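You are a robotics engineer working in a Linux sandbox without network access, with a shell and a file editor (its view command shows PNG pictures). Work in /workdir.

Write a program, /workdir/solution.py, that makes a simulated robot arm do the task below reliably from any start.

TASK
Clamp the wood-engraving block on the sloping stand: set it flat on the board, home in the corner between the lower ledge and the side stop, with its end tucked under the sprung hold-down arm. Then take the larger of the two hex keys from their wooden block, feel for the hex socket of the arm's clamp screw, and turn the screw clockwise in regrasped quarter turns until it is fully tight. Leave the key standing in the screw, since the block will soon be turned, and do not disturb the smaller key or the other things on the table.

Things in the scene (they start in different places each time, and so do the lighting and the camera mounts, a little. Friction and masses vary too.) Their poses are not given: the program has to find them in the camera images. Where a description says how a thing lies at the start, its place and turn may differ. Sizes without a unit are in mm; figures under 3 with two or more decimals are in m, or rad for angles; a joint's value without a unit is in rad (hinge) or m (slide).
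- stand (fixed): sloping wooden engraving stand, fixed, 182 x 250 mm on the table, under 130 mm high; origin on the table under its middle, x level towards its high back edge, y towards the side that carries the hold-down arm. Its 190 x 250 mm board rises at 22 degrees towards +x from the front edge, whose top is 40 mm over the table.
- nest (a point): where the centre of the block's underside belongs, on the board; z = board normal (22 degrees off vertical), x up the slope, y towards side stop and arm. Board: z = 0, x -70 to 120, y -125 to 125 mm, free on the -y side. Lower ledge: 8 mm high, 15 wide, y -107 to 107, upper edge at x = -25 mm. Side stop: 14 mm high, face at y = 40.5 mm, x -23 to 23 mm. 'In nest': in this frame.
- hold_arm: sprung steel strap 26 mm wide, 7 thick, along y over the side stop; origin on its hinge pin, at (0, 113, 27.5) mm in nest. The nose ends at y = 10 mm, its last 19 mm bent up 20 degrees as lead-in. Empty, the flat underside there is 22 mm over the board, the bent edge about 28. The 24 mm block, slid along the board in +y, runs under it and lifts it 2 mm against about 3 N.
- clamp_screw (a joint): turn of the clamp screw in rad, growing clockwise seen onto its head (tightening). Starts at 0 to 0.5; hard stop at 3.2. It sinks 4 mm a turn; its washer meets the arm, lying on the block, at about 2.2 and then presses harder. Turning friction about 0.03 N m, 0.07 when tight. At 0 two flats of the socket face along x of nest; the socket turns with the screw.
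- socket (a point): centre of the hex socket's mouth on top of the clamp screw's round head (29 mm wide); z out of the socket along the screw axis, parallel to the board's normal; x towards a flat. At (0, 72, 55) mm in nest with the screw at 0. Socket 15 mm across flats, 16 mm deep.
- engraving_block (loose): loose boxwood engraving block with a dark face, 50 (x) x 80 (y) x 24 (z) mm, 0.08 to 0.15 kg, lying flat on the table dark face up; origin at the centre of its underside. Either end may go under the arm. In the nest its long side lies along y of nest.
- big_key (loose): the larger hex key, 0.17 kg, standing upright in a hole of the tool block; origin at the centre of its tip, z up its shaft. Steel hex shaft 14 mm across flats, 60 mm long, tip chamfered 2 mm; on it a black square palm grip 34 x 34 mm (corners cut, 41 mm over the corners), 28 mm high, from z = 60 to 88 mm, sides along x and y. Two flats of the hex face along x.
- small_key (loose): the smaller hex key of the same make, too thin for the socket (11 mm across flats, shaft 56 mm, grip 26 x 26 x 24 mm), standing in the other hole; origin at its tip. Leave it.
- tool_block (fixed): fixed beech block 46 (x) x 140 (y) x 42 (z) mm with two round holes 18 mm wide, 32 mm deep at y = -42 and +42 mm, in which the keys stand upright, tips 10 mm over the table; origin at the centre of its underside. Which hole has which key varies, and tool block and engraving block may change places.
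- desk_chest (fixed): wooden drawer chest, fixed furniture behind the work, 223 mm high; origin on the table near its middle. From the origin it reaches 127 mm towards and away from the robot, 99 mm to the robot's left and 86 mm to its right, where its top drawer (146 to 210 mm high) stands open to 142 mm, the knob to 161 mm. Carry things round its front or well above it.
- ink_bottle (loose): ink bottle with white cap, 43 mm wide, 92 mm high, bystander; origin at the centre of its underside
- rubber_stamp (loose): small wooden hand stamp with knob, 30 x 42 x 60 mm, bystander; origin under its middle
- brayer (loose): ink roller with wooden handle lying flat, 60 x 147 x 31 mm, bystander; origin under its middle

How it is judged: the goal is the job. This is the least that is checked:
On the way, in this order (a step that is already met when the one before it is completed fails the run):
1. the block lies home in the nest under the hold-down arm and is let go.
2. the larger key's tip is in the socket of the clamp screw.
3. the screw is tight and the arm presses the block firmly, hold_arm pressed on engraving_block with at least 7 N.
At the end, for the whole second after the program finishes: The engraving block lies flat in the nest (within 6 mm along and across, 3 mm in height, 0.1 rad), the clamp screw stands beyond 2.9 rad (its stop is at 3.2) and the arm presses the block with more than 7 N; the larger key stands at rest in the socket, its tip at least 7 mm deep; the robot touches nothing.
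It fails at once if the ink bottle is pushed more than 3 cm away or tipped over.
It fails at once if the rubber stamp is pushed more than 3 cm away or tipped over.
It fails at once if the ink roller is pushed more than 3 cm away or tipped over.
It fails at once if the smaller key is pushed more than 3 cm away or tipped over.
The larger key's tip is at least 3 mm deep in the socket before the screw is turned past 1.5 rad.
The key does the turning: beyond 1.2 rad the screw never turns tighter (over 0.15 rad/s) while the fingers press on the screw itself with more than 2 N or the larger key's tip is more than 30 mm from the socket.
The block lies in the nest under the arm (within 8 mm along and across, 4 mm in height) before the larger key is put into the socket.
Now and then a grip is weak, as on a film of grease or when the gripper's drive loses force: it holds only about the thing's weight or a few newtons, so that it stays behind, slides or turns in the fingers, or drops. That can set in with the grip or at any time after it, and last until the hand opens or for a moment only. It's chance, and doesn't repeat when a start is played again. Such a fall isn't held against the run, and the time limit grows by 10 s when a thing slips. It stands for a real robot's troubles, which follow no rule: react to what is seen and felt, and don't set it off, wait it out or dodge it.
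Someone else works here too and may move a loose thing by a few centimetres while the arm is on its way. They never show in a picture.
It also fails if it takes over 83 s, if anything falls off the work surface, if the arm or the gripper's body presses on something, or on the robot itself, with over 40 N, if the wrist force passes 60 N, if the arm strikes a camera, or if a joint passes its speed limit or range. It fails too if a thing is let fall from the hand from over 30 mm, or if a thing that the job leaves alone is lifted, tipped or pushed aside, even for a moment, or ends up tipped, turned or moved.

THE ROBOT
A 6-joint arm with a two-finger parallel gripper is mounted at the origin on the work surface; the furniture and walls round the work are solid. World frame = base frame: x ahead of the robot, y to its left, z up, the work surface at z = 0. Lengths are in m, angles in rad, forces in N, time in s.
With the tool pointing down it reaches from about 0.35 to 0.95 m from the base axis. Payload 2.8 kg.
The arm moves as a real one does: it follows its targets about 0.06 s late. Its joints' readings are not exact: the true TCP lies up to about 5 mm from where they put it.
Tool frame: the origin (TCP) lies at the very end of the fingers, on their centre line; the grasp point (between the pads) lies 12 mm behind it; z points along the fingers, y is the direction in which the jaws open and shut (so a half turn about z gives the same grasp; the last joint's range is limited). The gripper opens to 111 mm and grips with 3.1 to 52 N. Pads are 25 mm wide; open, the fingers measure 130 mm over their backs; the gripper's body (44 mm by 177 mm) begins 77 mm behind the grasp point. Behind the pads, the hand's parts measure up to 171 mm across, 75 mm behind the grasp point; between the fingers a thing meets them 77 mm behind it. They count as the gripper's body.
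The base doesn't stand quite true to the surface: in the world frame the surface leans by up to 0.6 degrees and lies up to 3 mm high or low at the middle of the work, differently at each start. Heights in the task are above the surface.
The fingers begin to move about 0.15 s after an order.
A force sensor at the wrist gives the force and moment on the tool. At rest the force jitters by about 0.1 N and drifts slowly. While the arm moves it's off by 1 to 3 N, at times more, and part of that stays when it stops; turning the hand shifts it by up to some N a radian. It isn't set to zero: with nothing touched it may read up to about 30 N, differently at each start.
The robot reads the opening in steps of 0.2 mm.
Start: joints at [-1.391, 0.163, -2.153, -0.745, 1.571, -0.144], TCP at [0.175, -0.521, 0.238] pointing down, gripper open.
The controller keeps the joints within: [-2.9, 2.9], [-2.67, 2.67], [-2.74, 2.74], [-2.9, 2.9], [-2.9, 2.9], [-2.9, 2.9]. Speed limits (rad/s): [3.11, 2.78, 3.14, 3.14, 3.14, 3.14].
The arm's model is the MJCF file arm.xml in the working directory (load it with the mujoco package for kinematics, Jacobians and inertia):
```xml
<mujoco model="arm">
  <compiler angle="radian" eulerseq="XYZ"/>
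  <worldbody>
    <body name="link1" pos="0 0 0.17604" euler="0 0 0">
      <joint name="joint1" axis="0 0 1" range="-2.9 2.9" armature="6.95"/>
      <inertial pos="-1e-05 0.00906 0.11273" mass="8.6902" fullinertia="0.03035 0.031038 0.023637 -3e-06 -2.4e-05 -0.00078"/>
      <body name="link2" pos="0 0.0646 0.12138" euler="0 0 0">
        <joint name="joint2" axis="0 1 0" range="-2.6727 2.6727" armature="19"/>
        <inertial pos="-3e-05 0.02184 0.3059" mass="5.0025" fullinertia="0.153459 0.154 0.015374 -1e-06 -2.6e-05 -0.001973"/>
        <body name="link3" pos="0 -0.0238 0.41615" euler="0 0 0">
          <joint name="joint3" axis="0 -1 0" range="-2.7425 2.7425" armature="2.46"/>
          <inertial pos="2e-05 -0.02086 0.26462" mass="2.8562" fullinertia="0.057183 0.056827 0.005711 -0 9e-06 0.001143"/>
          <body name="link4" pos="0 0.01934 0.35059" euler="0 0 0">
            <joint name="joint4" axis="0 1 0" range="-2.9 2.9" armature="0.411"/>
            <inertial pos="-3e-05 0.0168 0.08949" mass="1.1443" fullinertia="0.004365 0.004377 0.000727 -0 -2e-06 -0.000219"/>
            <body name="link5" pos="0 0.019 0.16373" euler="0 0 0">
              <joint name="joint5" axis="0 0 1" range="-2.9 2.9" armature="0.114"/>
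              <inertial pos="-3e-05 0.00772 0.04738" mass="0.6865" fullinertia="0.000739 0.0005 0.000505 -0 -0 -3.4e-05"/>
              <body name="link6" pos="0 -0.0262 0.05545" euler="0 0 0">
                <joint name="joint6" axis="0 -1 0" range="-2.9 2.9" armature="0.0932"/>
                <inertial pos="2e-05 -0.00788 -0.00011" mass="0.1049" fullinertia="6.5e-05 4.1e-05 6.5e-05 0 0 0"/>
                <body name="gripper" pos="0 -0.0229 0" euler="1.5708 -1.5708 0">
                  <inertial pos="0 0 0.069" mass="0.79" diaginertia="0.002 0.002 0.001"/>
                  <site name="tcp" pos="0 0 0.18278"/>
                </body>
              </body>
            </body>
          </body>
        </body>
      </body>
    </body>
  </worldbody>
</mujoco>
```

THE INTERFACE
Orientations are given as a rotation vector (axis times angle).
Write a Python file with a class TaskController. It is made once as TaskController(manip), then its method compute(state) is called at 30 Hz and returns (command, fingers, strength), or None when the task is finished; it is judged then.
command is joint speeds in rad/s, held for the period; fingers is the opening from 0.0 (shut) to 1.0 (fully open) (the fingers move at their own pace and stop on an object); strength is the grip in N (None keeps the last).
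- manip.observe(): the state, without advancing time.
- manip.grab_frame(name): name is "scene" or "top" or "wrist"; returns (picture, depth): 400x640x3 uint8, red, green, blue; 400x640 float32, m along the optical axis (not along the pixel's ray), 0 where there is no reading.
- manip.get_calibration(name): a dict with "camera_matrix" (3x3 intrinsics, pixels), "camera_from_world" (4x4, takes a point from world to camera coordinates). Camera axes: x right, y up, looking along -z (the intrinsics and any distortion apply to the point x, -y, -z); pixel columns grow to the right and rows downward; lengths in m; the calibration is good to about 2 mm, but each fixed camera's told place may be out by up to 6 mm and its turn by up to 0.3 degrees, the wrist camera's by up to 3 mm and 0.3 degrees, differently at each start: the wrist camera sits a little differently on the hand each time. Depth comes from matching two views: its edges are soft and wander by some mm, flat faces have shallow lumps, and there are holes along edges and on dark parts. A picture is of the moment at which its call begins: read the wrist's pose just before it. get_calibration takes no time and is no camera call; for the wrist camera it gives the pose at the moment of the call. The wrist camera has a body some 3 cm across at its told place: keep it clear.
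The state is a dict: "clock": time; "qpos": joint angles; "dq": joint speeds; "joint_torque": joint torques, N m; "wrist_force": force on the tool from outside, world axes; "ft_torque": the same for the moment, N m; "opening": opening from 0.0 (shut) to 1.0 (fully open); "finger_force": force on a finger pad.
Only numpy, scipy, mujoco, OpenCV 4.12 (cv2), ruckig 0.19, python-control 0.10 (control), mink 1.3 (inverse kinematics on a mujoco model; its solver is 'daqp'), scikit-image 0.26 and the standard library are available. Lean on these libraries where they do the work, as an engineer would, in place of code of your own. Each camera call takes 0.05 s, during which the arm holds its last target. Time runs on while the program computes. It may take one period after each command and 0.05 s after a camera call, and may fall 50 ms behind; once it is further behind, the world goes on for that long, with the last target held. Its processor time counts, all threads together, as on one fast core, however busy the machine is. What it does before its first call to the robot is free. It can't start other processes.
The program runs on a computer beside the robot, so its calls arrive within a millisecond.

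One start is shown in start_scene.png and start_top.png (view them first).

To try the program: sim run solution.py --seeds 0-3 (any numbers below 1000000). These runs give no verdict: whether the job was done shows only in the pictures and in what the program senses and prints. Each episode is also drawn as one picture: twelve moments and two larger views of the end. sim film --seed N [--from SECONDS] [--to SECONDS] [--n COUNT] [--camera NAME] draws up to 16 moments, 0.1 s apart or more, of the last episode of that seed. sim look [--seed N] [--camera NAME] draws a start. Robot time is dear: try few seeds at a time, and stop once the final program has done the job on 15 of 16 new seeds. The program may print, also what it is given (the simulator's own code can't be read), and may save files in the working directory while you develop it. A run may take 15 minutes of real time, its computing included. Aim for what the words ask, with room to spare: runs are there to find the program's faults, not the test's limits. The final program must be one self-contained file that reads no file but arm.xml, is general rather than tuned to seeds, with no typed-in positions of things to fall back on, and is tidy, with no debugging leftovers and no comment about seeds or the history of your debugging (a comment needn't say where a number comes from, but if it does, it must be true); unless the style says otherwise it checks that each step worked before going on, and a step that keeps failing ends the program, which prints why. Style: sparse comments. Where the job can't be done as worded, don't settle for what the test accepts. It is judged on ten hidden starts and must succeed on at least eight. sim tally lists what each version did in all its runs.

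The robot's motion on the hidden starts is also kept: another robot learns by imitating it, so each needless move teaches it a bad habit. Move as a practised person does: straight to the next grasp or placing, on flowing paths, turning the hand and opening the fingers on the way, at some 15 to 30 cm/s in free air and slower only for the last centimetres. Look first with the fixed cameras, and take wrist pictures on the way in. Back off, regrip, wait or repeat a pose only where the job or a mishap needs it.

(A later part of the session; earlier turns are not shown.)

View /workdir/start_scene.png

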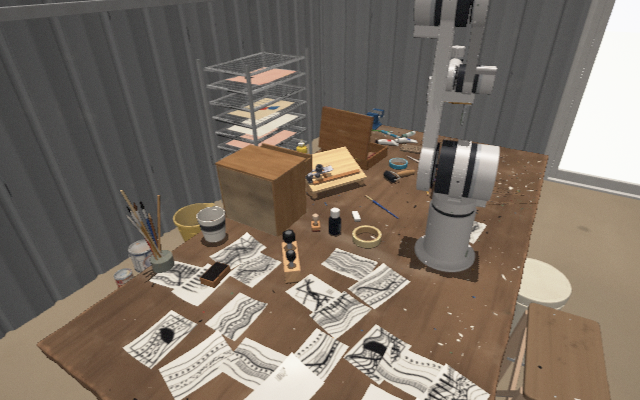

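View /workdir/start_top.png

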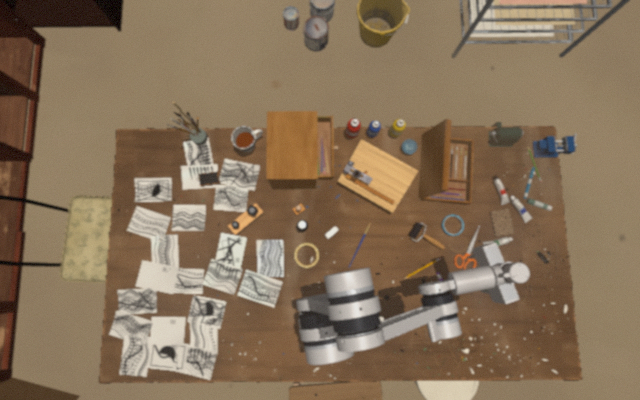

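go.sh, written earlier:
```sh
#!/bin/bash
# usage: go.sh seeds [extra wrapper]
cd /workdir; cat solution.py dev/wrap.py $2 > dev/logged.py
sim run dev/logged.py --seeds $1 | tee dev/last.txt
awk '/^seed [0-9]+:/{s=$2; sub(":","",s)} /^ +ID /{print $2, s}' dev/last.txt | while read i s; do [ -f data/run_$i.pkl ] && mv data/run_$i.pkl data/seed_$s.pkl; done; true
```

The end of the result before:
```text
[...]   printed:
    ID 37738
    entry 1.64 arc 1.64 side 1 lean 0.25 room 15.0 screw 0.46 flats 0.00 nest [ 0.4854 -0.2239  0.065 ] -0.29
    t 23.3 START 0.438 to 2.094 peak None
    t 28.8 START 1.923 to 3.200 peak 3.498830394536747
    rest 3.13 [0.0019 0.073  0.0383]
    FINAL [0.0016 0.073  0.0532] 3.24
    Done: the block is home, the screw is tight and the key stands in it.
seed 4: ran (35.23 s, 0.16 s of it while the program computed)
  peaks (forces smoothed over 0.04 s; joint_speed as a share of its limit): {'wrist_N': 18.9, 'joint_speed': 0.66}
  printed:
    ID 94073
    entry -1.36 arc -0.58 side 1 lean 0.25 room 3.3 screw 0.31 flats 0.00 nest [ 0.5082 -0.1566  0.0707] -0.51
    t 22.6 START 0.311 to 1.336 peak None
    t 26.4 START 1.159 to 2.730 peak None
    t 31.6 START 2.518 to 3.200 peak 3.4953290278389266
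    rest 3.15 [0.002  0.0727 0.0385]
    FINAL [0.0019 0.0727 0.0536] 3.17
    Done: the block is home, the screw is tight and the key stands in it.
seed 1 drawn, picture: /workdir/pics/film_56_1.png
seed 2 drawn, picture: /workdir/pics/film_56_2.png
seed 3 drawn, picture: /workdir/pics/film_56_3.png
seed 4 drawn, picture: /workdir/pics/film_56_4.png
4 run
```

```bash
cd /workdir && cat > dev/t9.py <<'E'
import os,sys,pickle,glob; os.chdir('/workdir'); sys.path.insert(0,'.')
from solution import *
np.set_printoptions(precision=3,suppress=True,linewidth=200)
for f in sorted(glob.glob('data/fixed_*.pkl')):
    d=pickle.load(open(f,'rb')); s=Survey(View(*d['top'],None))
    c,n,b,t=s.chest(),s.nest(),s.block(BLOCK),s.tool_block()
    keys=[t[1].moved(0,y) for y in (-.042,.042)]
    vol=[np.maximum(s.columns(k.p,0.026)[:,2]-.045,0).sum() for k in keys]
    # second-best block
    ij=np.rint((b[1].p[:2]-s.MIDDLE)/s.CELL+s.HALF).astype(int); old=s.seen.copy(); H=s.height.copy()
    s.height[max(ij[0]-14,0):ij[0]+15,ij[1]-14:ij[1]+15]=0
    b2=s.block(BLOCK); s.height=H
    print(f[11:-4].rjust(6),np.array([c[0],n[0],b[0],t[0]]),'2nd %.2f'%b2[0],b2[1].p[:2],'vol',np.array(vol),'blk',b[1].p[:2],'%.2f'%b[1].yaw,'tb',t[1].p[:2],'%.2f'%t[1].yaw,'nest',n[1].p[:2],'%.2f'%n[1].yaw)
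E
python dev/t9.py
```

View /workdir/pics/film_56_3.png

```text
     0 [0.222 0.151 0.202 0.22 ] 2nd 0.38 [ 0.364 -0.36 ] vol [2.828 1.829] blk [0.551 0.404] 0.16 tb [0.332 0.324] 0.76 nest [ 0.493 -0.187] -0.48
     1 [0.219 0.171 0.17  0.213] 2nd 0.35 [ 0.68  -0.363] vol [1.402 3.257] blk [0.563 0.382] 0.66 tb [0.356 0.26 ] 0.36 nest [ 0.481 -0.231] -0.32
    10 [0.215 0.147 0.197 0.275] 2nd 0.42 [ 0.308 -0.333] vol [3.304 1.697] blk [0.348 0.282] 0.29 tb [0.521 0.453] 0.89 nest [ 0.508 -0.183] -0.16
1045805 [0.221 0.182 0.181 0.25 ] 2nd 0.33 [ 0.671 -0.353] vol [3.188 1.466] blk [0.397 0.264] 0.55 tb [0.47  0.379] 0.66 nest [ 0.487 -0.226] -0.39
1085403 [0.216 0.177 0.198 0.206] 2nd 0.38 [ 0.303 -0.286] vol [3.28  1.538] blk [0.554 0.416] 0.30 tb [0.343 0.293] 0.36 nest [ 0.501 -0.182] -0.46
    11 [0.229 0.174 0.188 0.258] 2nd 0.33 [ 0.33  -0.323] vol [3.255 1.3  ] blk [0.38  0.322] 0.90 tb [0.503 0.429] 0.37 nest [ 0.485 -0.183] -0.49
1225349 [0.21  0.149 0.187 0.307] 2nd 0.39 [ 0.289 -0.304] vol [4.013 1.783] blk [0.316 0.285] 1.16 tb [0.537 0.364] 0.89 nest [ 0.489 -0.226] -0.20
154404 [0.221 0.146 0.197 0.239] 2nd 0.40 [ 0.278 -0.27 ] vol [3.174 1.747] blk [0.586 0.351] 0.36 tb [0.342 0.324] 0.29 nest [ 0.479 -0.177] -0.30
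181870 [0.224 0.182 0.19  0.253] 2nd 0.36 [ 0.677 -0.355] vol [2.907 1.73 ] blk [0.371 0.274] 0.97 tb [0.502 0.374] 0.49 nest [ 0.494 -0.176] -0.44
185225 [0.213 0.173 0.173 0.27 ] 2nd 0.32 [ 0.319 -0.379] vol [1.84  3.055] blk [0.33  0.308] 1.07 tb [0.519 0.454] 0.34 nest [ 0.472 -0.174] -0.25
     2 [0.219 0.169 0.184 0.213] 2nd 0.37 [ 0.678 -0.357] vol [2.815 1.767] blk [0.563 0.417] 0.25 tb [0.316 0.316] 0.29 nest [ 0.468 -0.187] -0.47
202360 [0.209 0.2   0.193 0.264] 2nd 0.37 [ 0.277 -0.316] vol [3.8   1.518] blk [0.554 0.399] 0.80 tb [0.36 0.32] 0.28 nest [ 0.521 -0.16 ] -0.35
238601 [0.222 0.162 0.212 0.226] 2nd 0.40 [ 0.303 -0.316] vol [2.685 1.943] blk [0.58  0.329] 0.38 tb [0.355 0.297] 0.41 nest [ 0.535 -0.21 ] -0.38
     3 [0.224 0.196 0.215 0.235] 2nd 0.35 [ 0.36  -0.356] vol [1.318 3.337] blk [0.58  0.388] 0.48 tb [0.396 0.299] 0.55 nest [ 0.549 -0.161] -0.07
328764 [0.215 0.21  0.194 0.248] 2nd 0.34 [ 0.302 -0.351] vol [3.546 1.901] blk [0.521 0.323] 0.71 tb [0.388 0.306] 0.36 nest [ 0.514 -0.16 ] -0.40
339138 [0.224 0.211 0.19  0.297] 2nd 0.38 [ 0.34  -0.294] vol [1.663 3.442] blk [0.326 0.332] 0.67 tb [0.539 0.397] 0.61 nest [ 0.529 -0.177] -0.44
343354 [0.207 0.189 0.204 0.286] 2nd 0.31 [ 0.313 -0.316] vol [3.37  1.419] blk [0.425 0.306] 0.75 tb [0.514 0.467] 0.70 nest [ 0.468 -0.151] -0.34
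344004 [0.21  0.195 0.176 0.267] 2nd 0.36 [ 0.325 -0.325] vol [1.502 3.132] blk [0.375 0.209] 0.20 tb [0.562 0.4  ] 0.82 nest [ 0.537 -0.244] -0.27
     4 [0.207 0.185 0.223 0.207] 2nd 0.40 [ 0.669 -0.356] vol [2.857 1.485] blk [0.517 0.392] 0.76 tb [0.331 0.324] 0.35 nest [ 0.498 -0.162] -0.47
445409 [0.224 0.17  0.215 0.279] 2nd 0.40 [ 0.686 -0.351] vol [3.246 1.448] blk [0.365 0.285] 1.04 tb [0.547 0.403] 0.63 nest [ 0.499 -0.174] -0.44
452263 [0.215 0.165 0.155 0.254] 2nd 0.36 [ 0.301 -0.332] vol [1.075 3.326] blk [0.367 0.237] 0.29 tb [0.511 0.422] 0.37 nest [ 0.471 -0.199] -0.22
458664 [0.2   0.182 0.207 0.233] 2nd 0.36 [ 0.335 -0.385] vol [3.221 1.36 ] blk [0.567 0.323] 0.55 tb [0.296 0.328] 0.88 nest [ 0.473 -0.176] -0.33
477318 [0.222 0.136 0.177 0.256] 2nd 0.31 [ 0.321 -0.347] vol [1.199 3.63 ] blk [0.335 0.254] 0.40 tb [0.493 0.357] 0.87 nest [ 0.484 -0.215] -0.12
     5 [0.226 0.187 0.164 0.25 ] 2nd 0.36 [ 0.318 -0.332] vol [1.69  3.022] blk [0.384 0.278] 0.41 tb [0.499 0.396] 0.31 nest [ 0.517 -0.171] -0.37
515110 [0.21  0.184 0.167 0.267] 2nd 0.33 [ 0.341 -0.293] vol [1.587 3.443] blk [0.371 0.224] 0.63 tb [0.552 0.431] 0.31 nest [ 0.546 -0.182] -0.51
516138 [0.215 0.16  0.159 0.243] 2nd 0.32 [ 0.284 -0.267] vol [1.375 3.04 ] blk [0.398 0.24 ] -0.02 tb [0.515 0.424] 0.73 nest [ 0.508 -0.188] -0.11
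 51793 [0.22  0.201 0.204 0.246] 2nd 0.34 [ 0.36  -0.329] vol [3.536 1.436] blk [0.579 0.398] -0.01 tb [0.353 0.313] 0.67 nest [ 0.517 -0.168] -0.39
594943 [0.22  0.197 0.236 0.205] 2nd 0.41 [ 0.29 -0.34] vol [2.647 2.032] blk [0.546 0.316] 0.76 tb [0.316 0.315] 0.51 nest [ 0.471 -0.161] -0.41
     6 [0.195 0.157 0.185 0.261] 2nd 0.42 [ 0.283 -0.377] vol [2.986 1.374] blk [0.36  0.303] 0.94 tb [0.548 0.421] 0.53 nest [ 0.509 -0.191] -0.34
 68031 [0.2   0.182 0.256 0.27 ] 2nd 0.36 [ 0.339 -0.369] vol [4.081 1.343] blk [0.573 0.297] 0.90 tb [0.357 0.259] 0.84 nest [ 0.509 -0.247] -0.37
     7 [0.206 0.151 0.179 0.232] 2nd 0.32 [ 0.34  -0.353] vol [3.265 1.512] blk [0.512 0.442] 0.37 tb [0.342 0.274] 0.81 nest [ 0.492 -0.183] -0.40
751170 [0.226 0.198 0.269 0.264] 2nd 0.37 [ 0.36  -0.296] vol [1.381 3.876] blk [0.548 0.326] 1.00 tb [0.319 0.309] 0.85 nest [ 0.501 -0.156] -0.49
     8 [0.204 0.159 0.18  0.278] 2nd 0.36 [ 0.335 -0.365] vol [3.263 1.631] blk [0.387 0.325] 0.28 tb [0.554 0.367] 0.52 nest [ 0.504 -0.193] -0.17
863538 [0.217 0.201 0.252 0.237] 2nd 0.34 [ 0.346 -0.357] vol [3.128 1.723] blk [0.582 0.319] 1.08 tb [0.403 0.266] 0.33 nest [ 0.561 -0.245] -0.34
889694 [0.22  0.168 0.156 0.294] 2nd 0.34 [ 0.3   -0.365] vol [3.466 1.26 ] blk [0.347 0.268] 0.29 tb [0.561 0.366] 0.95 nest [ 0.534 -0.204] -0.29
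     9 [0.218 0.167 0.221 0.245] 2nd 0.33 [ 0.308 -0.329] vol [3.763 1.325] blk [0.595 0.389] 0.29 tb [0.357 0.289] 0.86 nest [ 0.54  -0.221] -0.50
```

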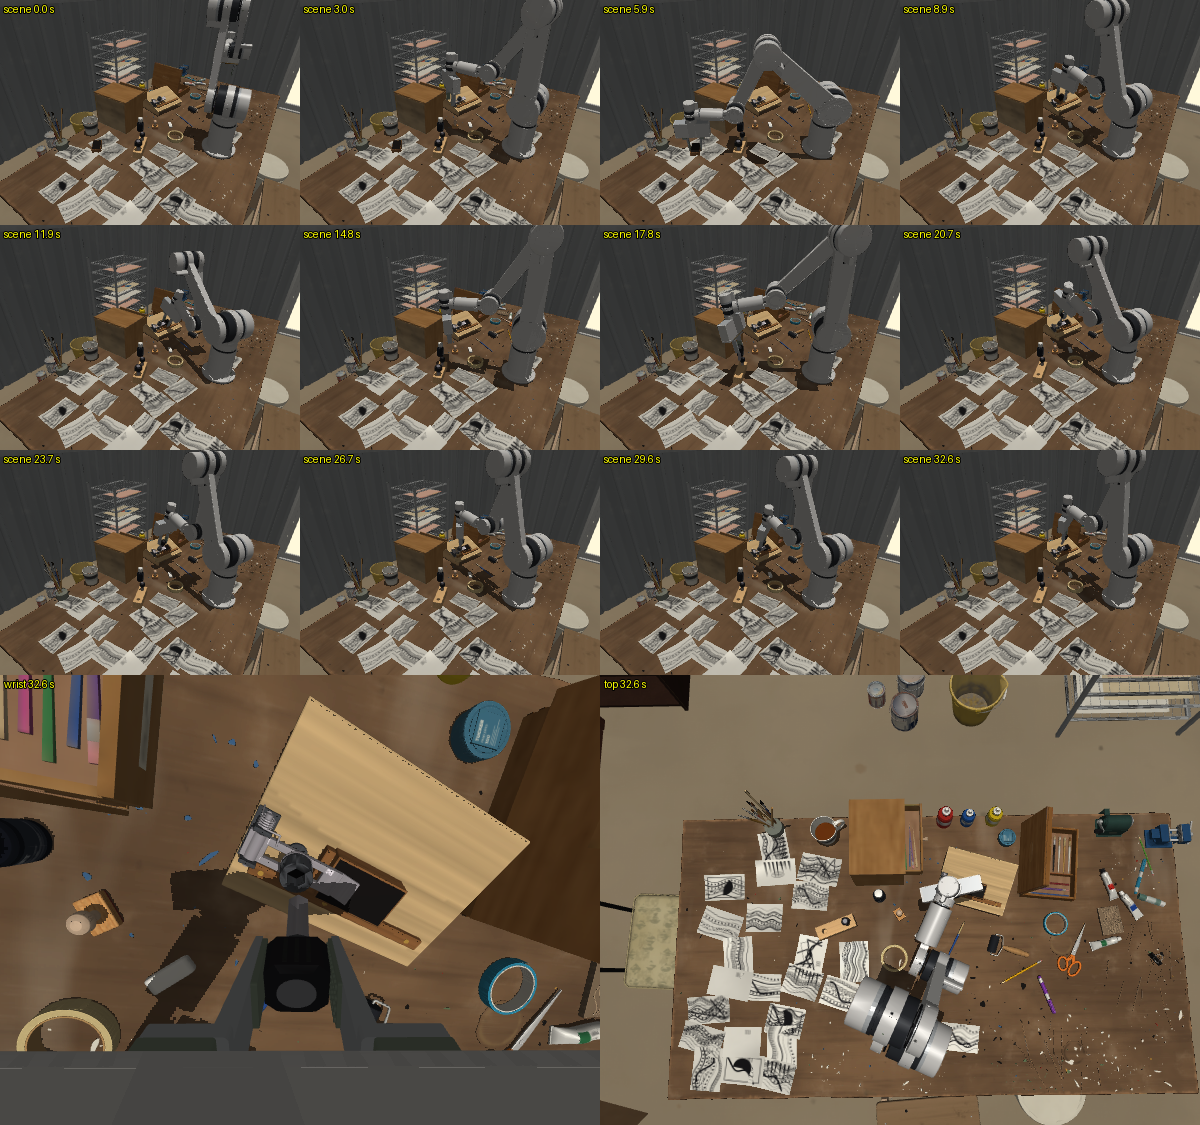

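```bash
cd /workdir && cat > dev/t10.py <<'E'
import os,sys,pickle,glob; os.chdir('/workdir'); sys.path.insert(0,'.')
from solution import *
np.set_printoptions(precision=3,suppress=True,linewidth=200)
rng=np.random.default_rng(0)
for f in sorted(glob.glob('data/fixed_*.pkl')):
    d=pickle.load(open(f,'rb')); s=Survey(View(*d['top'],None))
    c=TaskController(None); c.chest=s.chest()[1]; c.nest=s.nest()[1]; c.screw=rng.uniform(0,.5); c.flats=rng.integers(2)*QUARTER
    list(c.plan_lean()); e=c.plan_entry(1.0)
    best={sd:max(min(np.interp(en,TURNS,c.room[0.0],-1,-1),c.arc_room(c.room,en+sh,sd)) for en in wrap(-c.screw-c.flats+SIXTH*np.arange(6)) for sh in (0,.26,.52,.78)) for sd in (-1,1)}
    print(f[11:-4].rjust(7),c.nest.p[:2],'%.2f'%c.nest.yaw,'lean %.2f entry %.2f arc %.2f side %d'%(c.key_lean,e,c.arc_start,c.cock_side),'room -1: %.1f +1: %.1f'%(1e3*best[-1],1e3*best[1]))
E
python dev/t10.py; python dev/plot.py 3 22 31 b; python dev/plot.py 1 23 32 c
```

View /workdir/pics/b.png

View /workdir/pics/c.png

```text
      0 [ 0.493 -0.187] -0.48 lean 0.25 entry 1.25 arc 1.25 side -1 room -1: 15.0 +1: 15.0
      1 [ 0.481 -0.231] -0.32 lean 0.25 entry 1.03 arc 1.03 side 1 room -1: 13.2 +1: 15.0
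     10 [ 0.508 -0.183] -0.16 lean 0.25 entry 1.04 arc 1.04 side 1 room -1: 15.0 +1: 15.0
1045805 [ 0.487 -0.226] -0.39 lean 0.25 entry 1.11 arc 1.11 side 1 room -1: 15.0 +1: 15.0
1085403 [ 0.501 -0.182] -0.46 lean 0.25 entry 1.27 arc 1.27 side -1 room -1: 15.0 +1: 15.0
     11 [ 0.485 -0.183] -0.49 lean 0.25 entry 1.30 arc 1.30 side 1 room -1: 15.0 +1: 15.0
1225349 [ 0.489 -0.226] -0.20 lean 0.25 entry 0.58 arc 0.58 side 1 room -1: 11.1 +1: 15.0
 154404 [ 0.479 -0.177] -0.30 lean 0.40 entry 1.57 arc 1.57 side -1 room -1: 15.0 +1: 15.0
 181870 [ 0.494 -0.176] -0.44 lean 0.25 entry 1.14 arc 1.14 side 1 room -1: 15.0 +1: 15.0
 185225 [ 0.472 -0.174] -0.25 lean 0.55 entry 1.73 arc 1.73 side -1 room -1: 15.0 +1: 15.0
      2 [ 0.468 -0.187] -0.47 lean 0.25 entry 2.01 arc 2.01 side 1 room -1: 9.7 +1: 15.0
 202360 [ 0.521 -0.16 ] -0.35 lean 0.25 entry -0.79 arc -0.79 side 1 room -1: 10.2 +1: 11.6
 238601 [ 0.535 -0.21 ] -0.38 lean 0.25 entry 0.90 arc 0.90 side -1 room -1: 15.0 +1: 15.0
      3 [ 0.549 -0.161] -0.07 lean 0.25 entry 1.03 arc 1.03 side -1 room -1: 15.0 +1: 15.0
 328764 [ 0.514 -0.16 ] -0.40 lean 0.25 entry 0.99 arc 0.99 side -1 room -1: 9.4 +1: 10.8
 339138 [ 0.529 -0.177] -0.44 lean 0.25 entry 0.20 arc 0.20 side -1 room -1: 15.0 +1: 15.0
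 343354 [ 0.468 -0.151] -0.34 lean 0.55 entry 1.26 arc 1.26 side -1 room -1: 15.0 +1: 15.0
 344004 [ 0.537 -0.244] -0.27 lean 0.25 entry 0.55 arc 0.55 side -1 room -1: 15.0 +1: 15.0
      4 [ 0.498 -0.162] -0.47 lean 0.25 entry 0.56 arc 0.56 side -1 room -1: 9.3 +1: 10.2
 445409 [ 0.499 -0.174] -0.44 lean 0.25 entry 1.25 arc 1.25 side -1 room -1: 15.0 +1: 15.0
 452263 [ 0.471 -0.199] -0.22 lean 0.55 entry 1.23 arc 1.23 side -1 room -1: 15.0 +1: 15.0
 458664 [ 0.473 -0.176] -0.33 lean 0.40 entry 0.98 arc 0.98 side 1 room -1: 14.6 +1: 15.0
 477318 [ 0.484 -0.215] -0.12 lean 0.55 entry 1.21 arc 1.21 side -1 room -1: 15.0 +1: 15.0
      5 [ 0.517 -0.171] -0.37 lean 0.25 entry 1.42 arc 1.42 side -1 room -1: 15.0 +1: 15.0
 515110 [ 0.546 -0.182] -0.51 lean 0.25 entry 0.28 arc 0.28 side -1 room -1: 15.0 +1: 15.0
 516138 [ 0.508 -0.188] -0.11 lean 0.25 entry 1.10 arc 1.10 side 1 room -1: 13.5 +1: 15.0
  51793 [ 0.517 -0.168] -0.39 lean 0.25 entry -0.70 arc -0.70 side 1 room -1: 12.0 +1: 15.0
 594943 [ 0.471 -0.161] -0.41 lean 0.40 entry 1.41 arc 1.41 side 1 room -1: 15.0 +1: 15.0
      6 [ 0.509 -0.191] -0.34 lean 0.25 entry 1.27 arc 1.27 side -1 room -1: 15.0 +1: 15.0
  68031 [ 0.509 -0.247] -0.37 lean 0.25 entry 0.85 arc 0.85 side -1 room -1: 15.0 +1: 15.0
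      7 [ 0.492 -0.183] -0.40 lean 0.25 entry 1.65 arc 1.65 side -1 room -1: 15.0 +1: 15.0
 751170 [ 0.501 -0.156] -0.49 lean 0.25 entry -0.31 arc -0.31 side 1 room -1: 11.5 +1: 13.0
      8 [ 0.504 -0.193] -0.17 lean 0.25 entry 1.01 arc 1.01 side 1 room -1: 15.0 +1: 15.0
 863538 [ 0.561 -0.245] -0.34 lean 0.25 entry 1.18 arc 1.18 side -1 room -1: 15.0 +1: 15.0
 889694 [ 0.534 -0.204] -0.29 lean 0.25 entry 1.45 arc 1.45 side -1 room -1: 15.0 +1: 15.0
      9 [ 0.54  -0.221] -0.50 lean 0.25 entry -0.55 arc -0.55 side -1 room -1: 15.0 +1: 15.0
```

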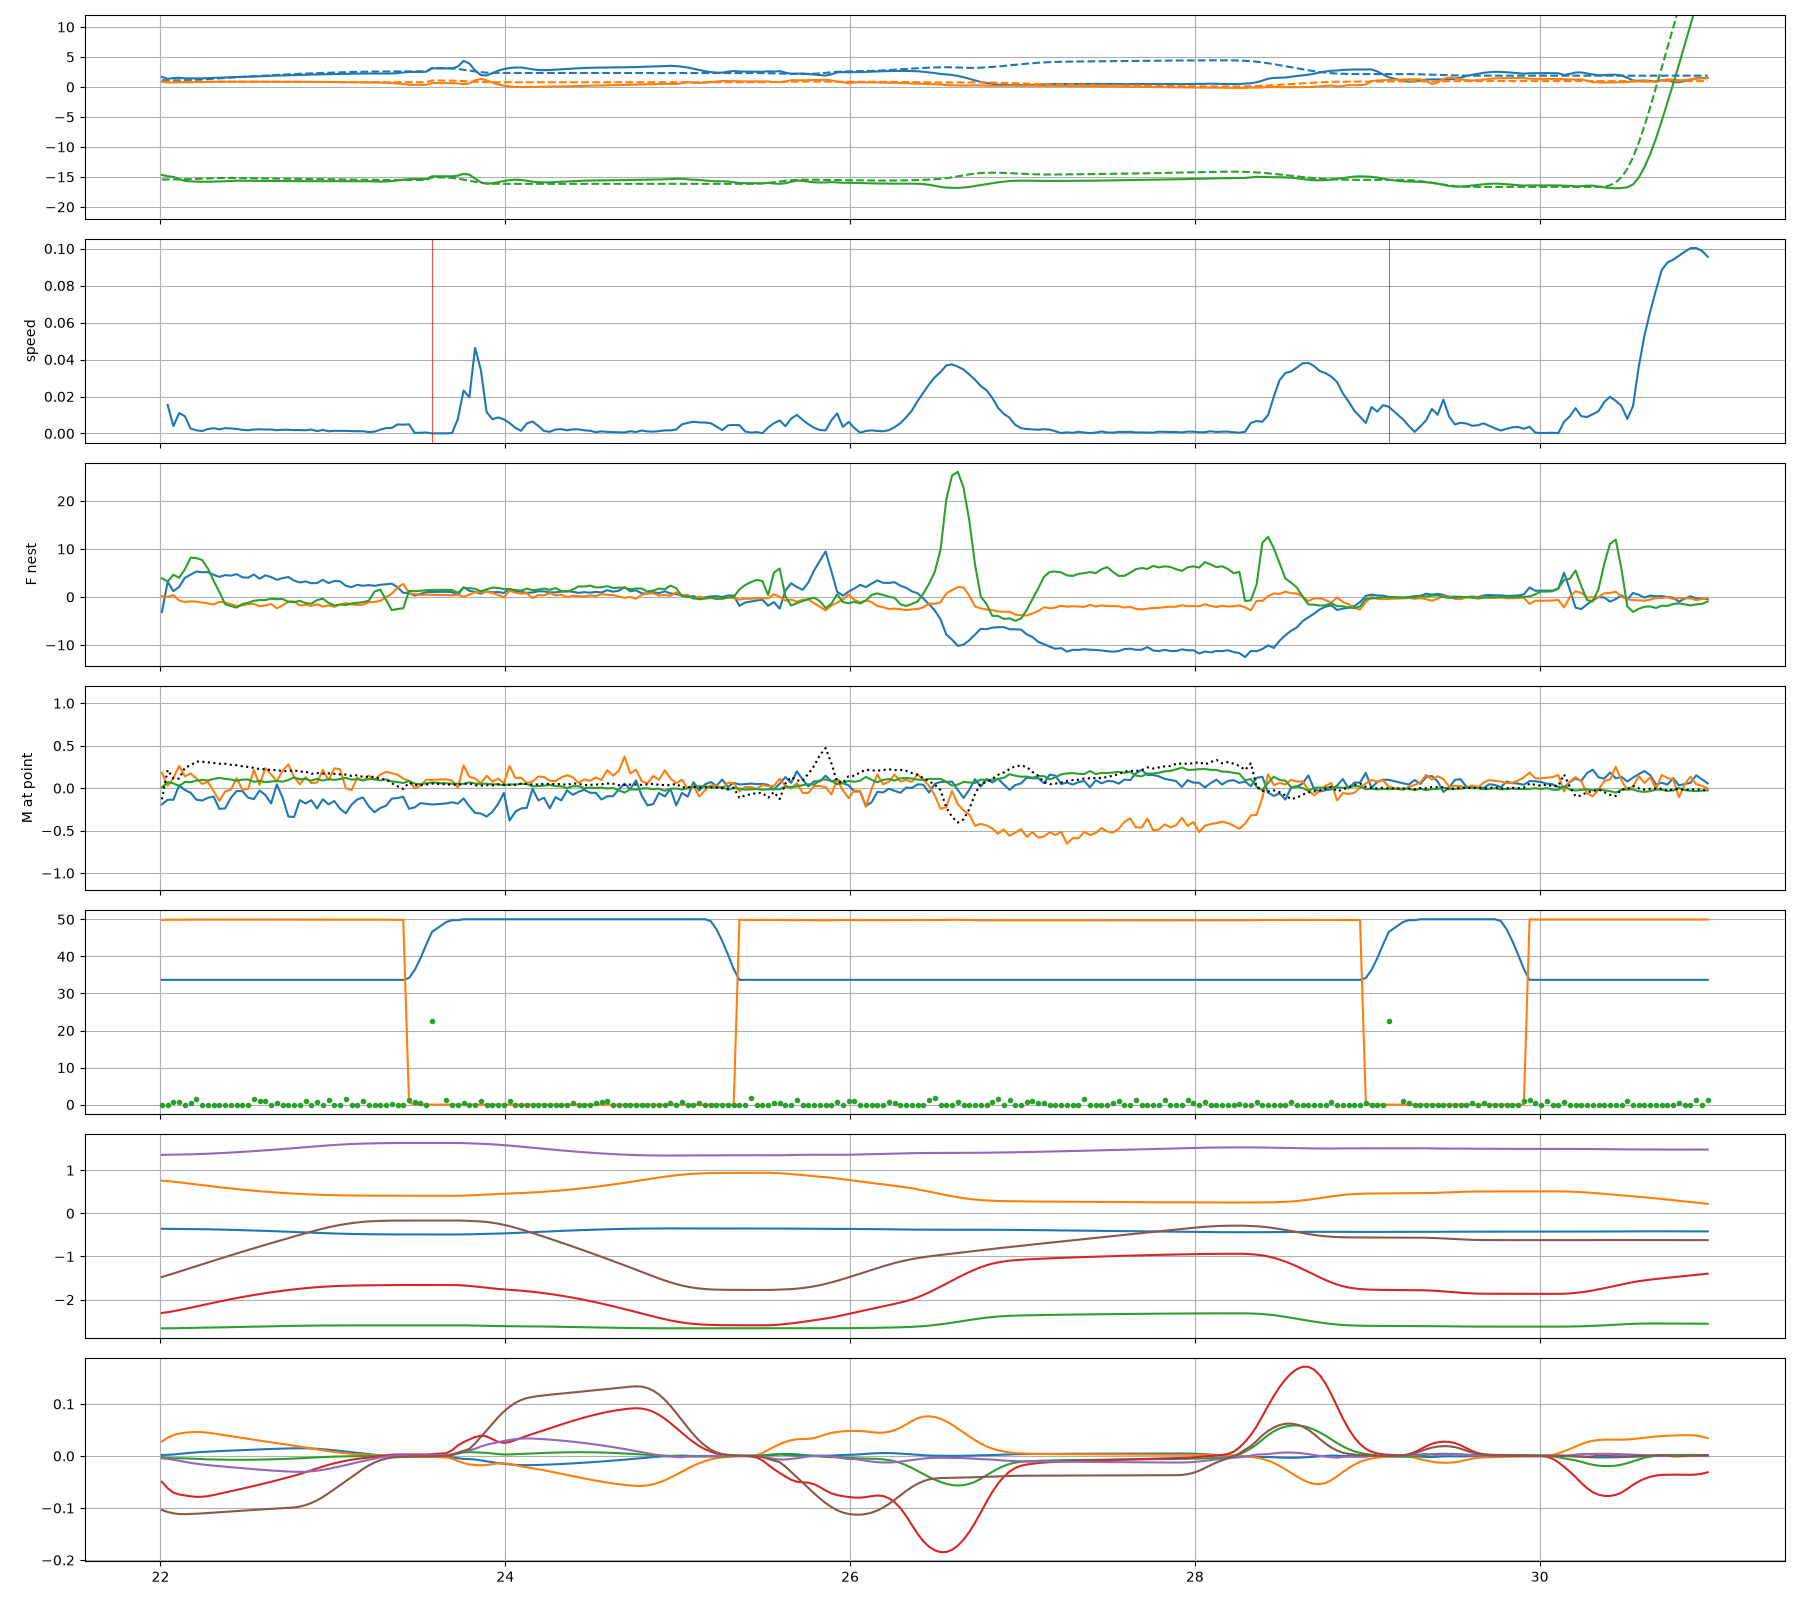

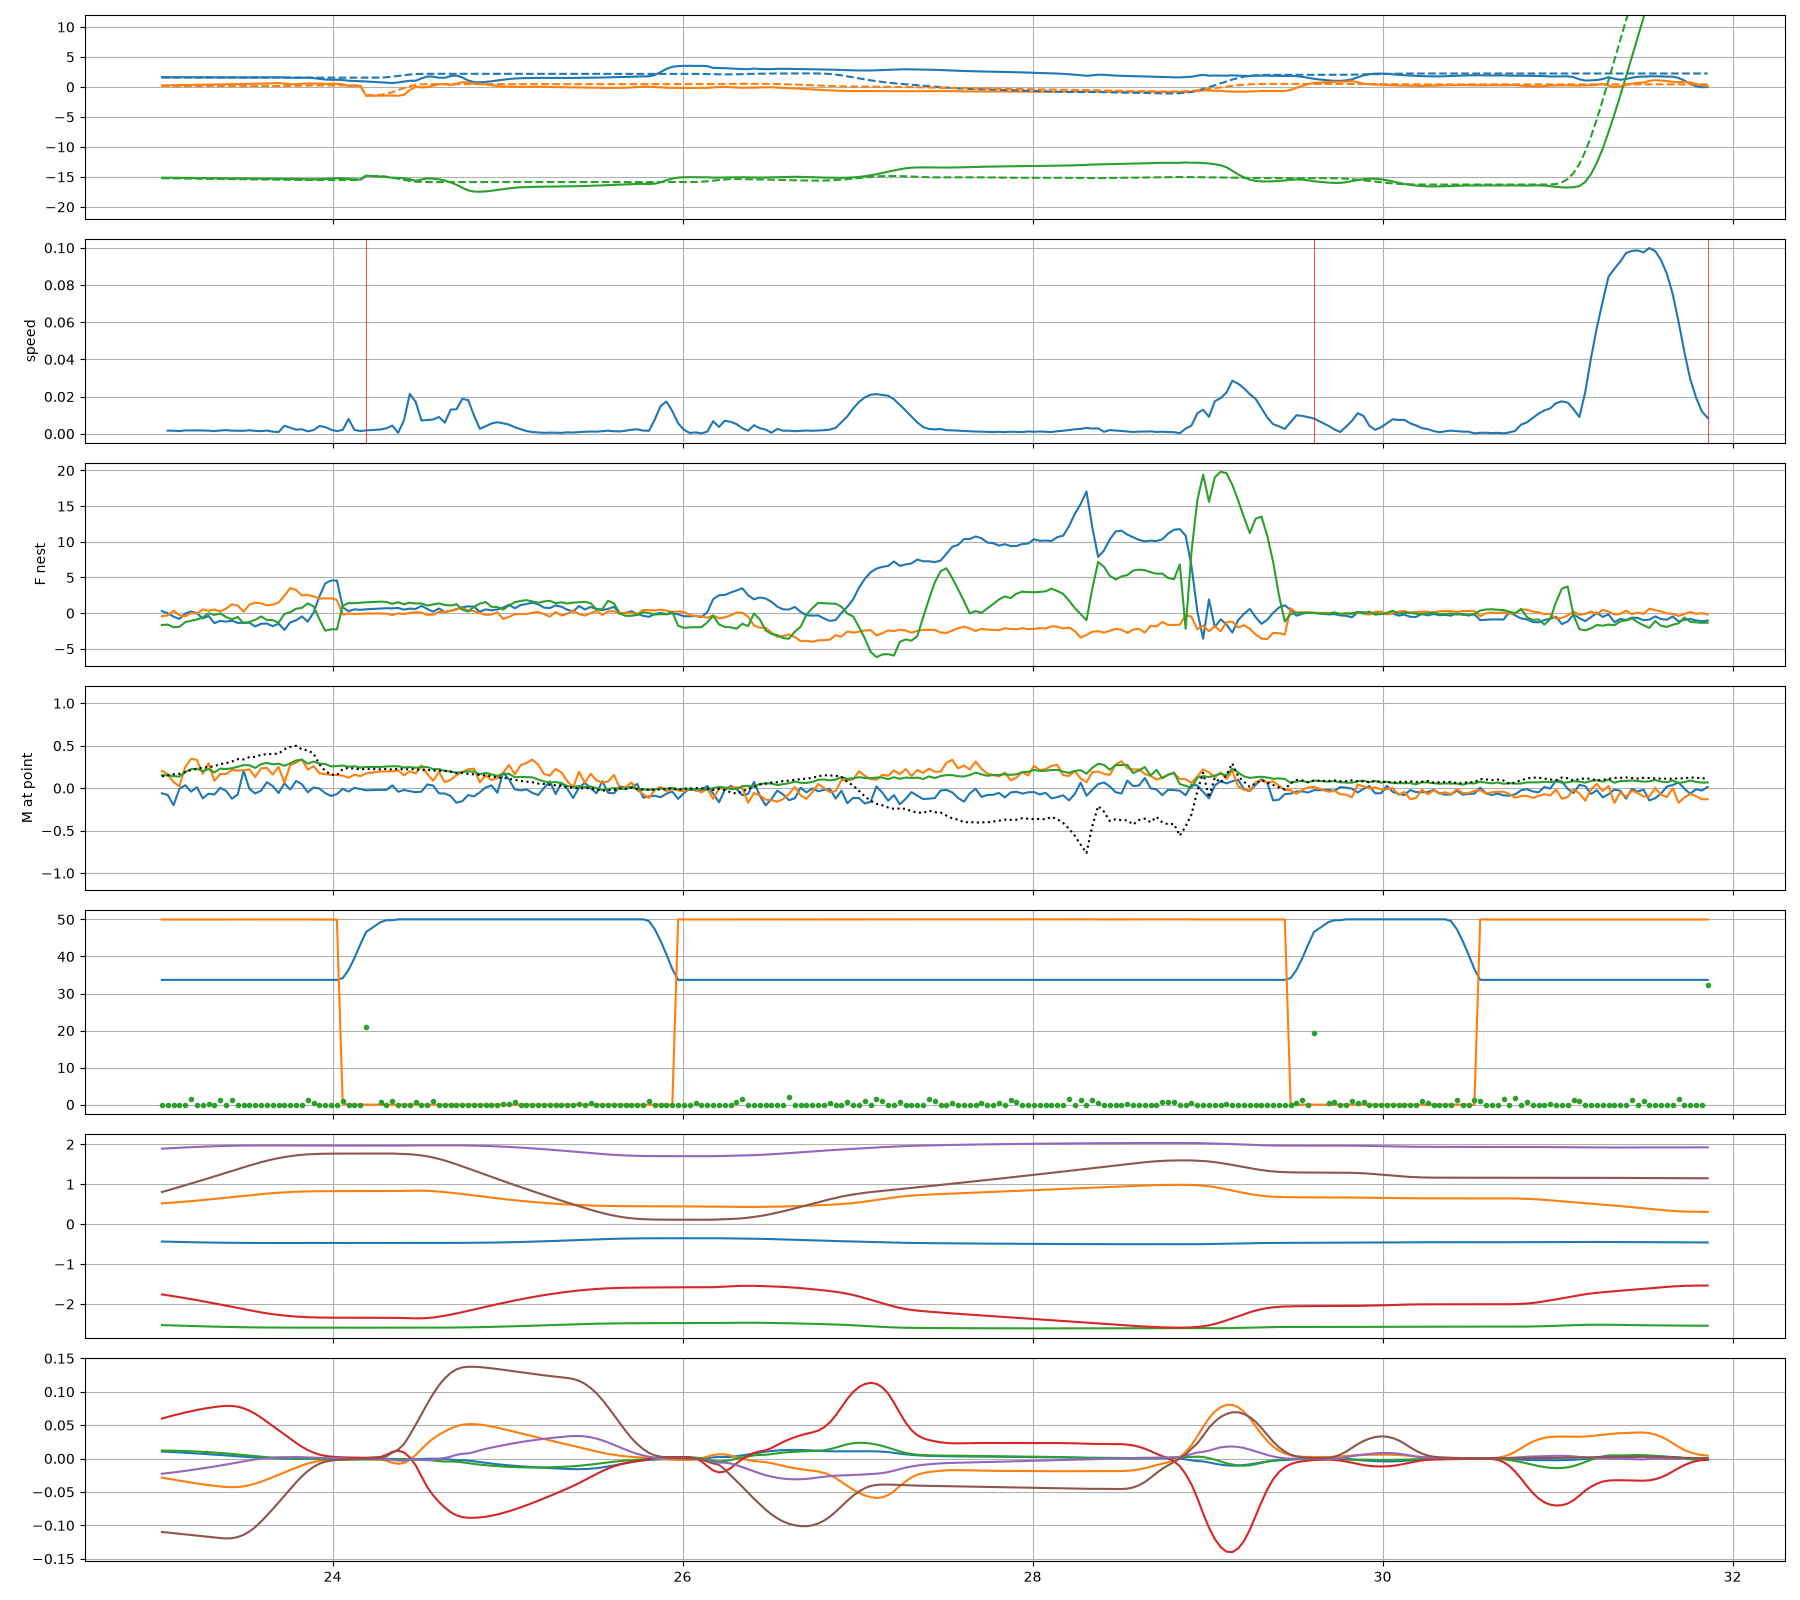

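```bash
cd /workdir && cp solution.py dev/v10.py && cat > dev/e11.py <<'E'
from ed import Ed
e=Ed()
e.rep('''REST_TILT, PLAY, WIND_UP = -0.09, 0.25, 0.3
''','''REST_TILT, FREE_TILT, PLAY, WIND_UP = -0.09, 0.12, 0.25, 0.3
LAST_TURN = SCREW_STOP + WIND_UP
''')
e.rep('''def at_height(x, z):''','''def turned_to(x, yaw):
    return np.r_[x[:5], yaw, x[6]]


def at_height(x, z):''')
e.rep('''    def find(self, model, radius''','''    def forget(self, earlier, but):
        """Level all that stood there in an earlier survey too, except round the place but."""
        cells = np.moveaxis(np.indices(self.height.shape), 0, -1)
        away = np.linalg.norm(self.MIDDLE + (cells - self.HALF) * self.CELL - but[:2], axis=-1) > 0.06
        self.height[away & (self.height < cv2.dilate(earlier.height, np.ones((3, 3))) + 0.01)] = 0.0

    def find(self, model, radius''')
e.rep('''        self.key_lying, self.room = False, None
''','''        self.key_lying, self.room = False, None
        self.phase = None  # once the key is in the socket: its turn on the screw's scale, plus the hand's yaw
        self.slips = 0
''')
e.rep('''        self.survey = s = Survey(self.look("top"))
''','''        self.first_view = self.look("top")
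        self.survey = s = Survey(self.first_view)
''')
e.between('''        yield from self.attempt(self.place_key''','''        print("Done''','''        yield from self.attempt(self.tighten_screw, self.recover_key)
        yield from self.withdraw()
''')
e.rep('''raise Stop(f"{step.__name__} keeps failing: {why}")''','''raise Stop(f"the step '{step.__name__.replace('_', ' ')}' keeps failing: {why}")''')
e.rep('''"""Bring the open hand down to a grasp pose. On the way, yields once for a closer look to be taken."""''','''"""Plan the open hand's way to a grasp pose. Returns whether it is long enough for a look on the way in."""''')
e.rep('''        for name in ("wrist", "top"):
            view = self.look(name)
            error, place, *rest = find(Survey(view, 0.18, self.nest))
''','''        earlier = Survey(self.first_view, nest=self.nest)
        for name in ("wrist", "top"):
            view = self.look(name)
            survey = Survey(view, 0.18, self.nest)
            survey.forget(earlier, self.spare_place.p)
            error, place, *rest = find(survey)
''')
e.between('''    def in_socket(''','''    def plan_lean''','''    def in_socket(self, tip, yaw, tilt, lean):
        """The hand's pose for a key that tilts about the middle of the socket; tip is where it stands untilted."""
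        frame = Frame(tip + self.nest.R[:, 2] * SOCKET_DEPTH / 2, self.nest.R @ rot(y=tilt)).moved(z=-SOCKET_DEPTH / 2)
        return turned_to(pose(frame, lean), yaw)

    def arc_merit(self, room, high, length, side):
        """The room along a stroke that ends cocked to a side (or to none), with a bias to the surer, uphill side."""
        arc = np.linspace(high - length, high + 0.1, 13)
        cocked = np.interp(arc[arc < arc[0] + 0.95], TURNS, room[side * COCK_TILT], -1, -1).min() if side else np.inf
        return min(np.interp(arc, TURNS, room[REST_TILT], -1, -1).min(), cocked, 0.015) - 0.005 * (side < 0)

''')
e.rep("self.in_socket(floor, turn, tilt, lean) for turn in TURNS","self.in_socket(floor, yaw, tilt, lean) for yaw in self.nest.yaw + TURNS")
e.rep("max(self.arc_room(room, high, side) for side","max(self.arc_merit(room, high, ARC, side) for side")
e.between('''    def plan_entry''','''    def see_key''','''    def plan_entry(self, near):
        """The hand's turn at which the key enters. Also sets how far the first stroke may go."""
        options = []
        for entry in wrap(-self.screw - self.flats + SIXTH * np.arange(6)):
            at_entry = np.interp(entry, TURNS, self.room[0.0], -1, -1)
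            for short in (0.0, 0.26, 0.52, 0.78):
                for side in (-1, 1):
                    merit = min(at_entry, self.arc_merit(self.room, entry + short, ARC, side))
                    options.append((merit - 0.003 * (short > 0) - 0.001 * abs(entry - near), entry, ARC - short, side))
        _, entry, self.span, self.cock_side = max(options)
        return entry

''')
e.between('''        view = self.look()
        self.key = fit_key(view, self.held_frame(view.hand), 0.0155)''','''    def feel_for_socket''','''        view = self.look()
        self.see_key_in_socket(view, self.held_frame(view.hand), 0.0155)
        self.adopt(view.hand, self.key)

    def see_key_in_socket(self, view, guess, half_width):
        key = fit_key(view, guess, half_width)
        mouth = self.nest.moved(0, SOCKET_Y, SOCKET_Z - SCREW_PITCH * self.screw)
        x, y, z = mouth.into(key.out([0, 0, SOCKET_DEPTH / 2]))
        if z > -0.001 or np.hypot(x, y) > 0.006:
            raise Mishap("the key is not in the socket")
        self.key, self.floor = key, mouth.out([x, y, -SOCKET_DEPTH])
        self.key_yaw = self.motion.now[5] + wrap(key.yaw - self.motion.now[5])
        if self.phase is None:
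            lead = 0.25 + wrap(mouth.yaw - key.yaw - self.flats - self.screw - 0.25, SIXTH)
            self.phase = self.screw + lead + self.key_yaw

''')
e.between('''    def recover_key''','''    def find_key''','''    def recover_key(self):
        m = self.motion
        if self.held and self.phase is None:
            return
        if self.nest.into(self.hand.p)[1] > 0.04 and np.linalg.norm(self.hand.p - self.nest.p) < 0.2:
            yield from self.release(REGRASP_GAP)
            standing = self.in_socket(self.nest.out([0, SOCKET_Y, SOCKET_Z - SOCKET_DEPTH]), m.now[5], REST_TILT, 0.0)
            try:
                return self.see_key_in_socket(self.look(), work_frame(standing), 0.022)
            except Mishap:
                self.phase = None
        yield from self.release(max(KEY_GAP, self.gap))
        if np.linalg.norm(self.hand.p[:2] - self.key.out([0, 0, KEY_SHAFT])[:2]) < 0.06:
            try:
                return self.see_key(self.look())
            except Mishap:
                pass
        yield from self.find_key()

''')
e.between('''    def tighten(self)''',None,'''    def tighten_screw(self):
        """Turn in regrasped quarter turns until the key bears on the screw's stop."""
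        if self.phase is None:
            yield from self.place_key()
        peak = None
        while peak is None:
            if not self.held:
                yield from self.regrasp_key()
            peak = yield from self.turn_key()
            yield from self.release(REGRASP_GAP)
            view = self.look()
            self.see_key_in_socket(view, self.held_frame(view.hand), 0.022)
        if peak < LAST_TURN - 0.05 * min(self.slips + 1, 3):
            self.slips += 1
            self.phase -= SIXTH * round((self.phase - self.key_yaw - self.screw) / SIXTH)
            raise Mishap(f"the key slipped in the socket, with the screw at about {self.screw:.2f} rad")

    def next_stroke(self, turn):
        """How far the key is turned next from this turn, and whether that is the last stroke."""
        left = LAST_TURN - turn
        if left < self.span + 0.15:
            return left, True
        return min(self.span, COCK_FROM - turn, max((left + PLAY) / 2, QUARTER)), False

    def regrasp_key(self):
        m = self.motion
        self.span = ARC
        length, last = self.next_stroke(self.phase - self.key_yaw)
        _, back, self.cock_side = max(
            (self.arc_merit(self.room, self.key_yaw + back - self.nest.yaw, length, side * last)
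             - 0.0005 * abs(back - QUARTER * (length > 1.2)), back, side)
            for back in QUARTER * np.arange(-1, 3) for side in (-1, 1))
        self.phase += back
        self.lean = self.key_lean
        m.steer_by(DOWN @ rot(y=-self.lean) @ [0, 0, -KEY_SHAFT])
        m.amend(turned_to(pose(self.key, self.lean), m.goal[5]))
        m.amend(turned_to(m.goal, self.key_yaw + back))
        yield from self.follow(0.25)
        self.sensor.tare()
        yield from self.grip(KEY_WIDTH, KEY_GRIP)

    def turn_key(self):
        """One stroke. If it is the last, returns the key's turn at which the torque peaked."""
        m = self.motion

        def turn_to(turn, tilt, speed):
            tip = self.floor + self.nest.R @ [0.002 * np.sign(tilt) * (abs(tilt) > FREE_TILT), 0, 0.0002 + 0.005 * abs(tilt)]
            m.then(self.in_socket(tip, self.phase - turn, tilt, self.lean), speed)

        before = self.phase - m.goal[5]
        length, last = self.next_stroke(before)
        if not last:
            turn_to(before + length, REST_TILT, 0.24)
            yield from self.comply(0.1)
            self.screw = before + length - PLAY
            return None
        tilt = self.cock_side * (COCK_TILT + 0.025 * min(self.slips, 2))
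        turn_to(max(before, COCK_FROM), tilt, 0.12)
        turn_to(LAST_TURN, tilt, 0.085)
        turns, torques = np.transpose((yield from self.comply(0.1)))
        torques = uniform_filter1d(torques, 7, mode="nearest") * (turns > COCK_FROM + 0.1)
        peak = turns[torques > torques.max() - 0.03][-1] if torques.max() > 0.1 else COCK_FROM
        self.screw = peak - WIND_UP
        turn_to(SCREW_STOP if peak > SCREW_STOP + 0.1 else LAST_TURN, REST_TILT, 0.14)
        yield from self.comply(0.2)
        return peak

    def comply(self, before_end):
        """Follow a stroke, giving way to the socket and pressing aside while cocked. Returns (turn, torque) pairs."""
        m = self.motion
        record = []
        while m.remaining > before_end:
            tilt = work_frame(m.now).R[:, 2] @ self.nest.R[:, 0]
            cocked = np.clip((abs(tilt) - FREE_TILT) / (COCK_TILT - FREE_TILT), 0.0, 1.4)
            f = self.sensor.force @ self.nest.R + [np.sign(tilt) * cocked * COCK_FORCE, 0, -1.0 - 2.0 * cocked]
            m.drift[:3] = self.nest.R @ np.r_[0.0006 * (f[:2] - np.clip(f[:2], -1.5, 1.5)), 0.0002 * f[2]]
            yield from self.tick()
            record.append((self.phase - m.now[5], self.axial_torque()))
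            if self.weak:
                raise Mishap("the grip is weak")
            if np.linalg.norm(f) > 35.0 or abs(record[-1][1]) > 1.0:
                m.halt()
                raise Mishap("the hand met something")
        m.drift[:] = 0
        return record

    def withdraw(self):
        m = self.motion
        m.amend(turned_to(pose(self.key, self.lean), m.goal[5]))
        m.then(shifted(m.goal, self.key.R[:, 2] * 0.06), 0.2)
        yield from self.follow()
        self.see_key_in_socket(self.look(), self.key, 0.022)
''')
e.save()
w=Ed('/workdir/dev/wrap.py')
w.between("    def plan_entry","    def withdraw",'''    def plan_entry(s,near):
        e=super().plan_entry(near); print('entry %.2f span %.2f side %d lean %.2f room %.1f screw %.2f flats %.2f nest'%(e,s.span,s.cock_side,s.key_lean,1e3*s.arc_merit(s.room,e+ARC-s.span,ARC,s.cock_side),s.screw,s.flats),s.nest.p,round(s.nest.yaw,2)); return e
    def turn_key(s):
        a=s.phase-s.motion.goal[5]; h=s.motion.goal[5]-s.nest.yaw; s._turns.append((s.state['clock'],a,s.motion.goal[5])); p=yield from super().turn_key(); print('t %.1f hand %.2f side %d START %.3f to %.3f peak'%(s.state['clock'],h,s.cock_side,a,s.phase-s.motion.goal[5]),p); return p
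''')
w.rep("round(s.key_turn,2)","round(s.phase-s.key_yaw,2)")
w.save()
t=Ed('/workdir/dev/t8.py'); t.rep("turn_key/tick","comply/tick"); t.save()
E
PYTHONPATH=dev python dev/e11.py && python -c "import solution" && dev/go.sh 36-39
```

```text
seed 36: ran (33.53 s, 0.18 s of it while the program computed)
  peaks (forces smoothed over 0.04 s; joint_speed as a share of its limit): {'wrist_N': 16.41, 'joint_speed': 0.5}
  printed:
    ID 66695
    entry 0.74 span 1.85 side 1 lean 0.25 room 15.0 screw 0.31 flats 0.00 nest [ 0.4886 -0.2094  0.0693] -0.37
    t 23.5 hand 0.75 side 1 START 0.298 to 2.024 peak None
    t 29.8 hand 0.76 side 1 START 1.854 to 3.200 peak 3.4972622571580914
    rest 3.19 [0.0034 0.072  0.0381]
    FINAL [0.0026 0.0718 0.0529] 3.2
    Done: the block is home, the screw is tight and the key stands in it.
seed 37: ran (33.52 s, 0.21 s of it while the program computed)
  peaks (forces smoothed over 0.04 s; joint_speed as a share of its limit): {'wrist_N': 18.19, 'joint_speed': 0.5}
  printed:
    ID 51526
    entry -0.04 span 1.85 side 1 lean 0.25 room 15.0 screw 0.04 flats 0.00 nest [ 0.53   -0.1666  0.0686] -0.23
    t 23.4 hand -0.10 side 1 START 0.103 to 1.927 peak None
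    t 30.0 hand -0.13 side 1 START 1.699 to 3.200 peak 3.4973836221813803
    rest 3.19 [0.0022 0.0711 0.0383]
    FINAL [0.0015 0.0708 0.0531] 3.2
    Done: the block is home, the screw is tight and the key stands in it.
seed 38: ran (33.61 s, 0.19 s of it while the program computed)
  peaks (forces smoothed over 0.04 s; joint_speed as a share of its limit): {'wrist_N': 14.85, 'joint_speed': 0.47}; upsets: ['engraving_block was moved 34 mm at 3.0 s']
  printed:
    ID 98808
    entry 0.86 span 1.85 side 1 lean 0.25 room 15.0 screw 0.19 flats 0.00 nest [ 0.536  -0.1839  0.0709] -0.25
    t 23.6 hand 0.86 side 1 START 0.184 to 1.967 peak None
    t 30.0 hand 0.85 side 1 START 1.769 to 3.200 peak 3.497758167171725
    rest 3.22 [0.0017 0.0725 0.0386]
    FINAL [0.0018 0.0728 0.0534] 3.26
    Done: the block is home, the screw is tight and the key stands in it.
seed 39: ran (46.33 s, 0.17 s of it while the program computed)
  peaks (forces smoothed over 0.04 s; joint_speed as a share of its limit): {'wrist_N': 22.67, 'joint_speed': 0.53}
  printed:
    ID 96529
    entry 0.65 span 1.85 side 1 lean 0.25 room -1.1 screw 0.40 flats 0.00 nest [ 0.5124 -0.1511  0.068 ] -0.41
    t 23.9 hand 0.58 side 1 START 0.470 to 2.110 peak None
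    t 29.2 hand -0.84 side 1 START 1.885 to 3.500 peak 2.75
    29.5 s: the key slipped in the socket, with the screw at about 2.45 rad; trying again
    t 35.6 hand -0.58 side 1 START 2.148 to 3.500 peak 2.75
    35.9 s: the key slipped in the socket, with the screw at about 2.45 rad; trying again
    t 42.7 hand 1.53 side -1 START 2.136 to 3.200 peak 3.4918236152926587
    rest 3.21 [0.0018 0.0726 0.0384]
    FINAL [0.0015 0.073  0.0532] 3.23
    Done: the block is home, the screw is tight and the key stands in it.
seed 36 drawn, picture: /workdir/pics/film_60_36.png
seed 37 drawn, picture: /workdir/pics/film_60_37.png
seed 38 drawn, picture: /workdir/pics/film_60_38.png
seed 39 drawn, picture: /workdir/pics/film_60_39.png
4 run
```

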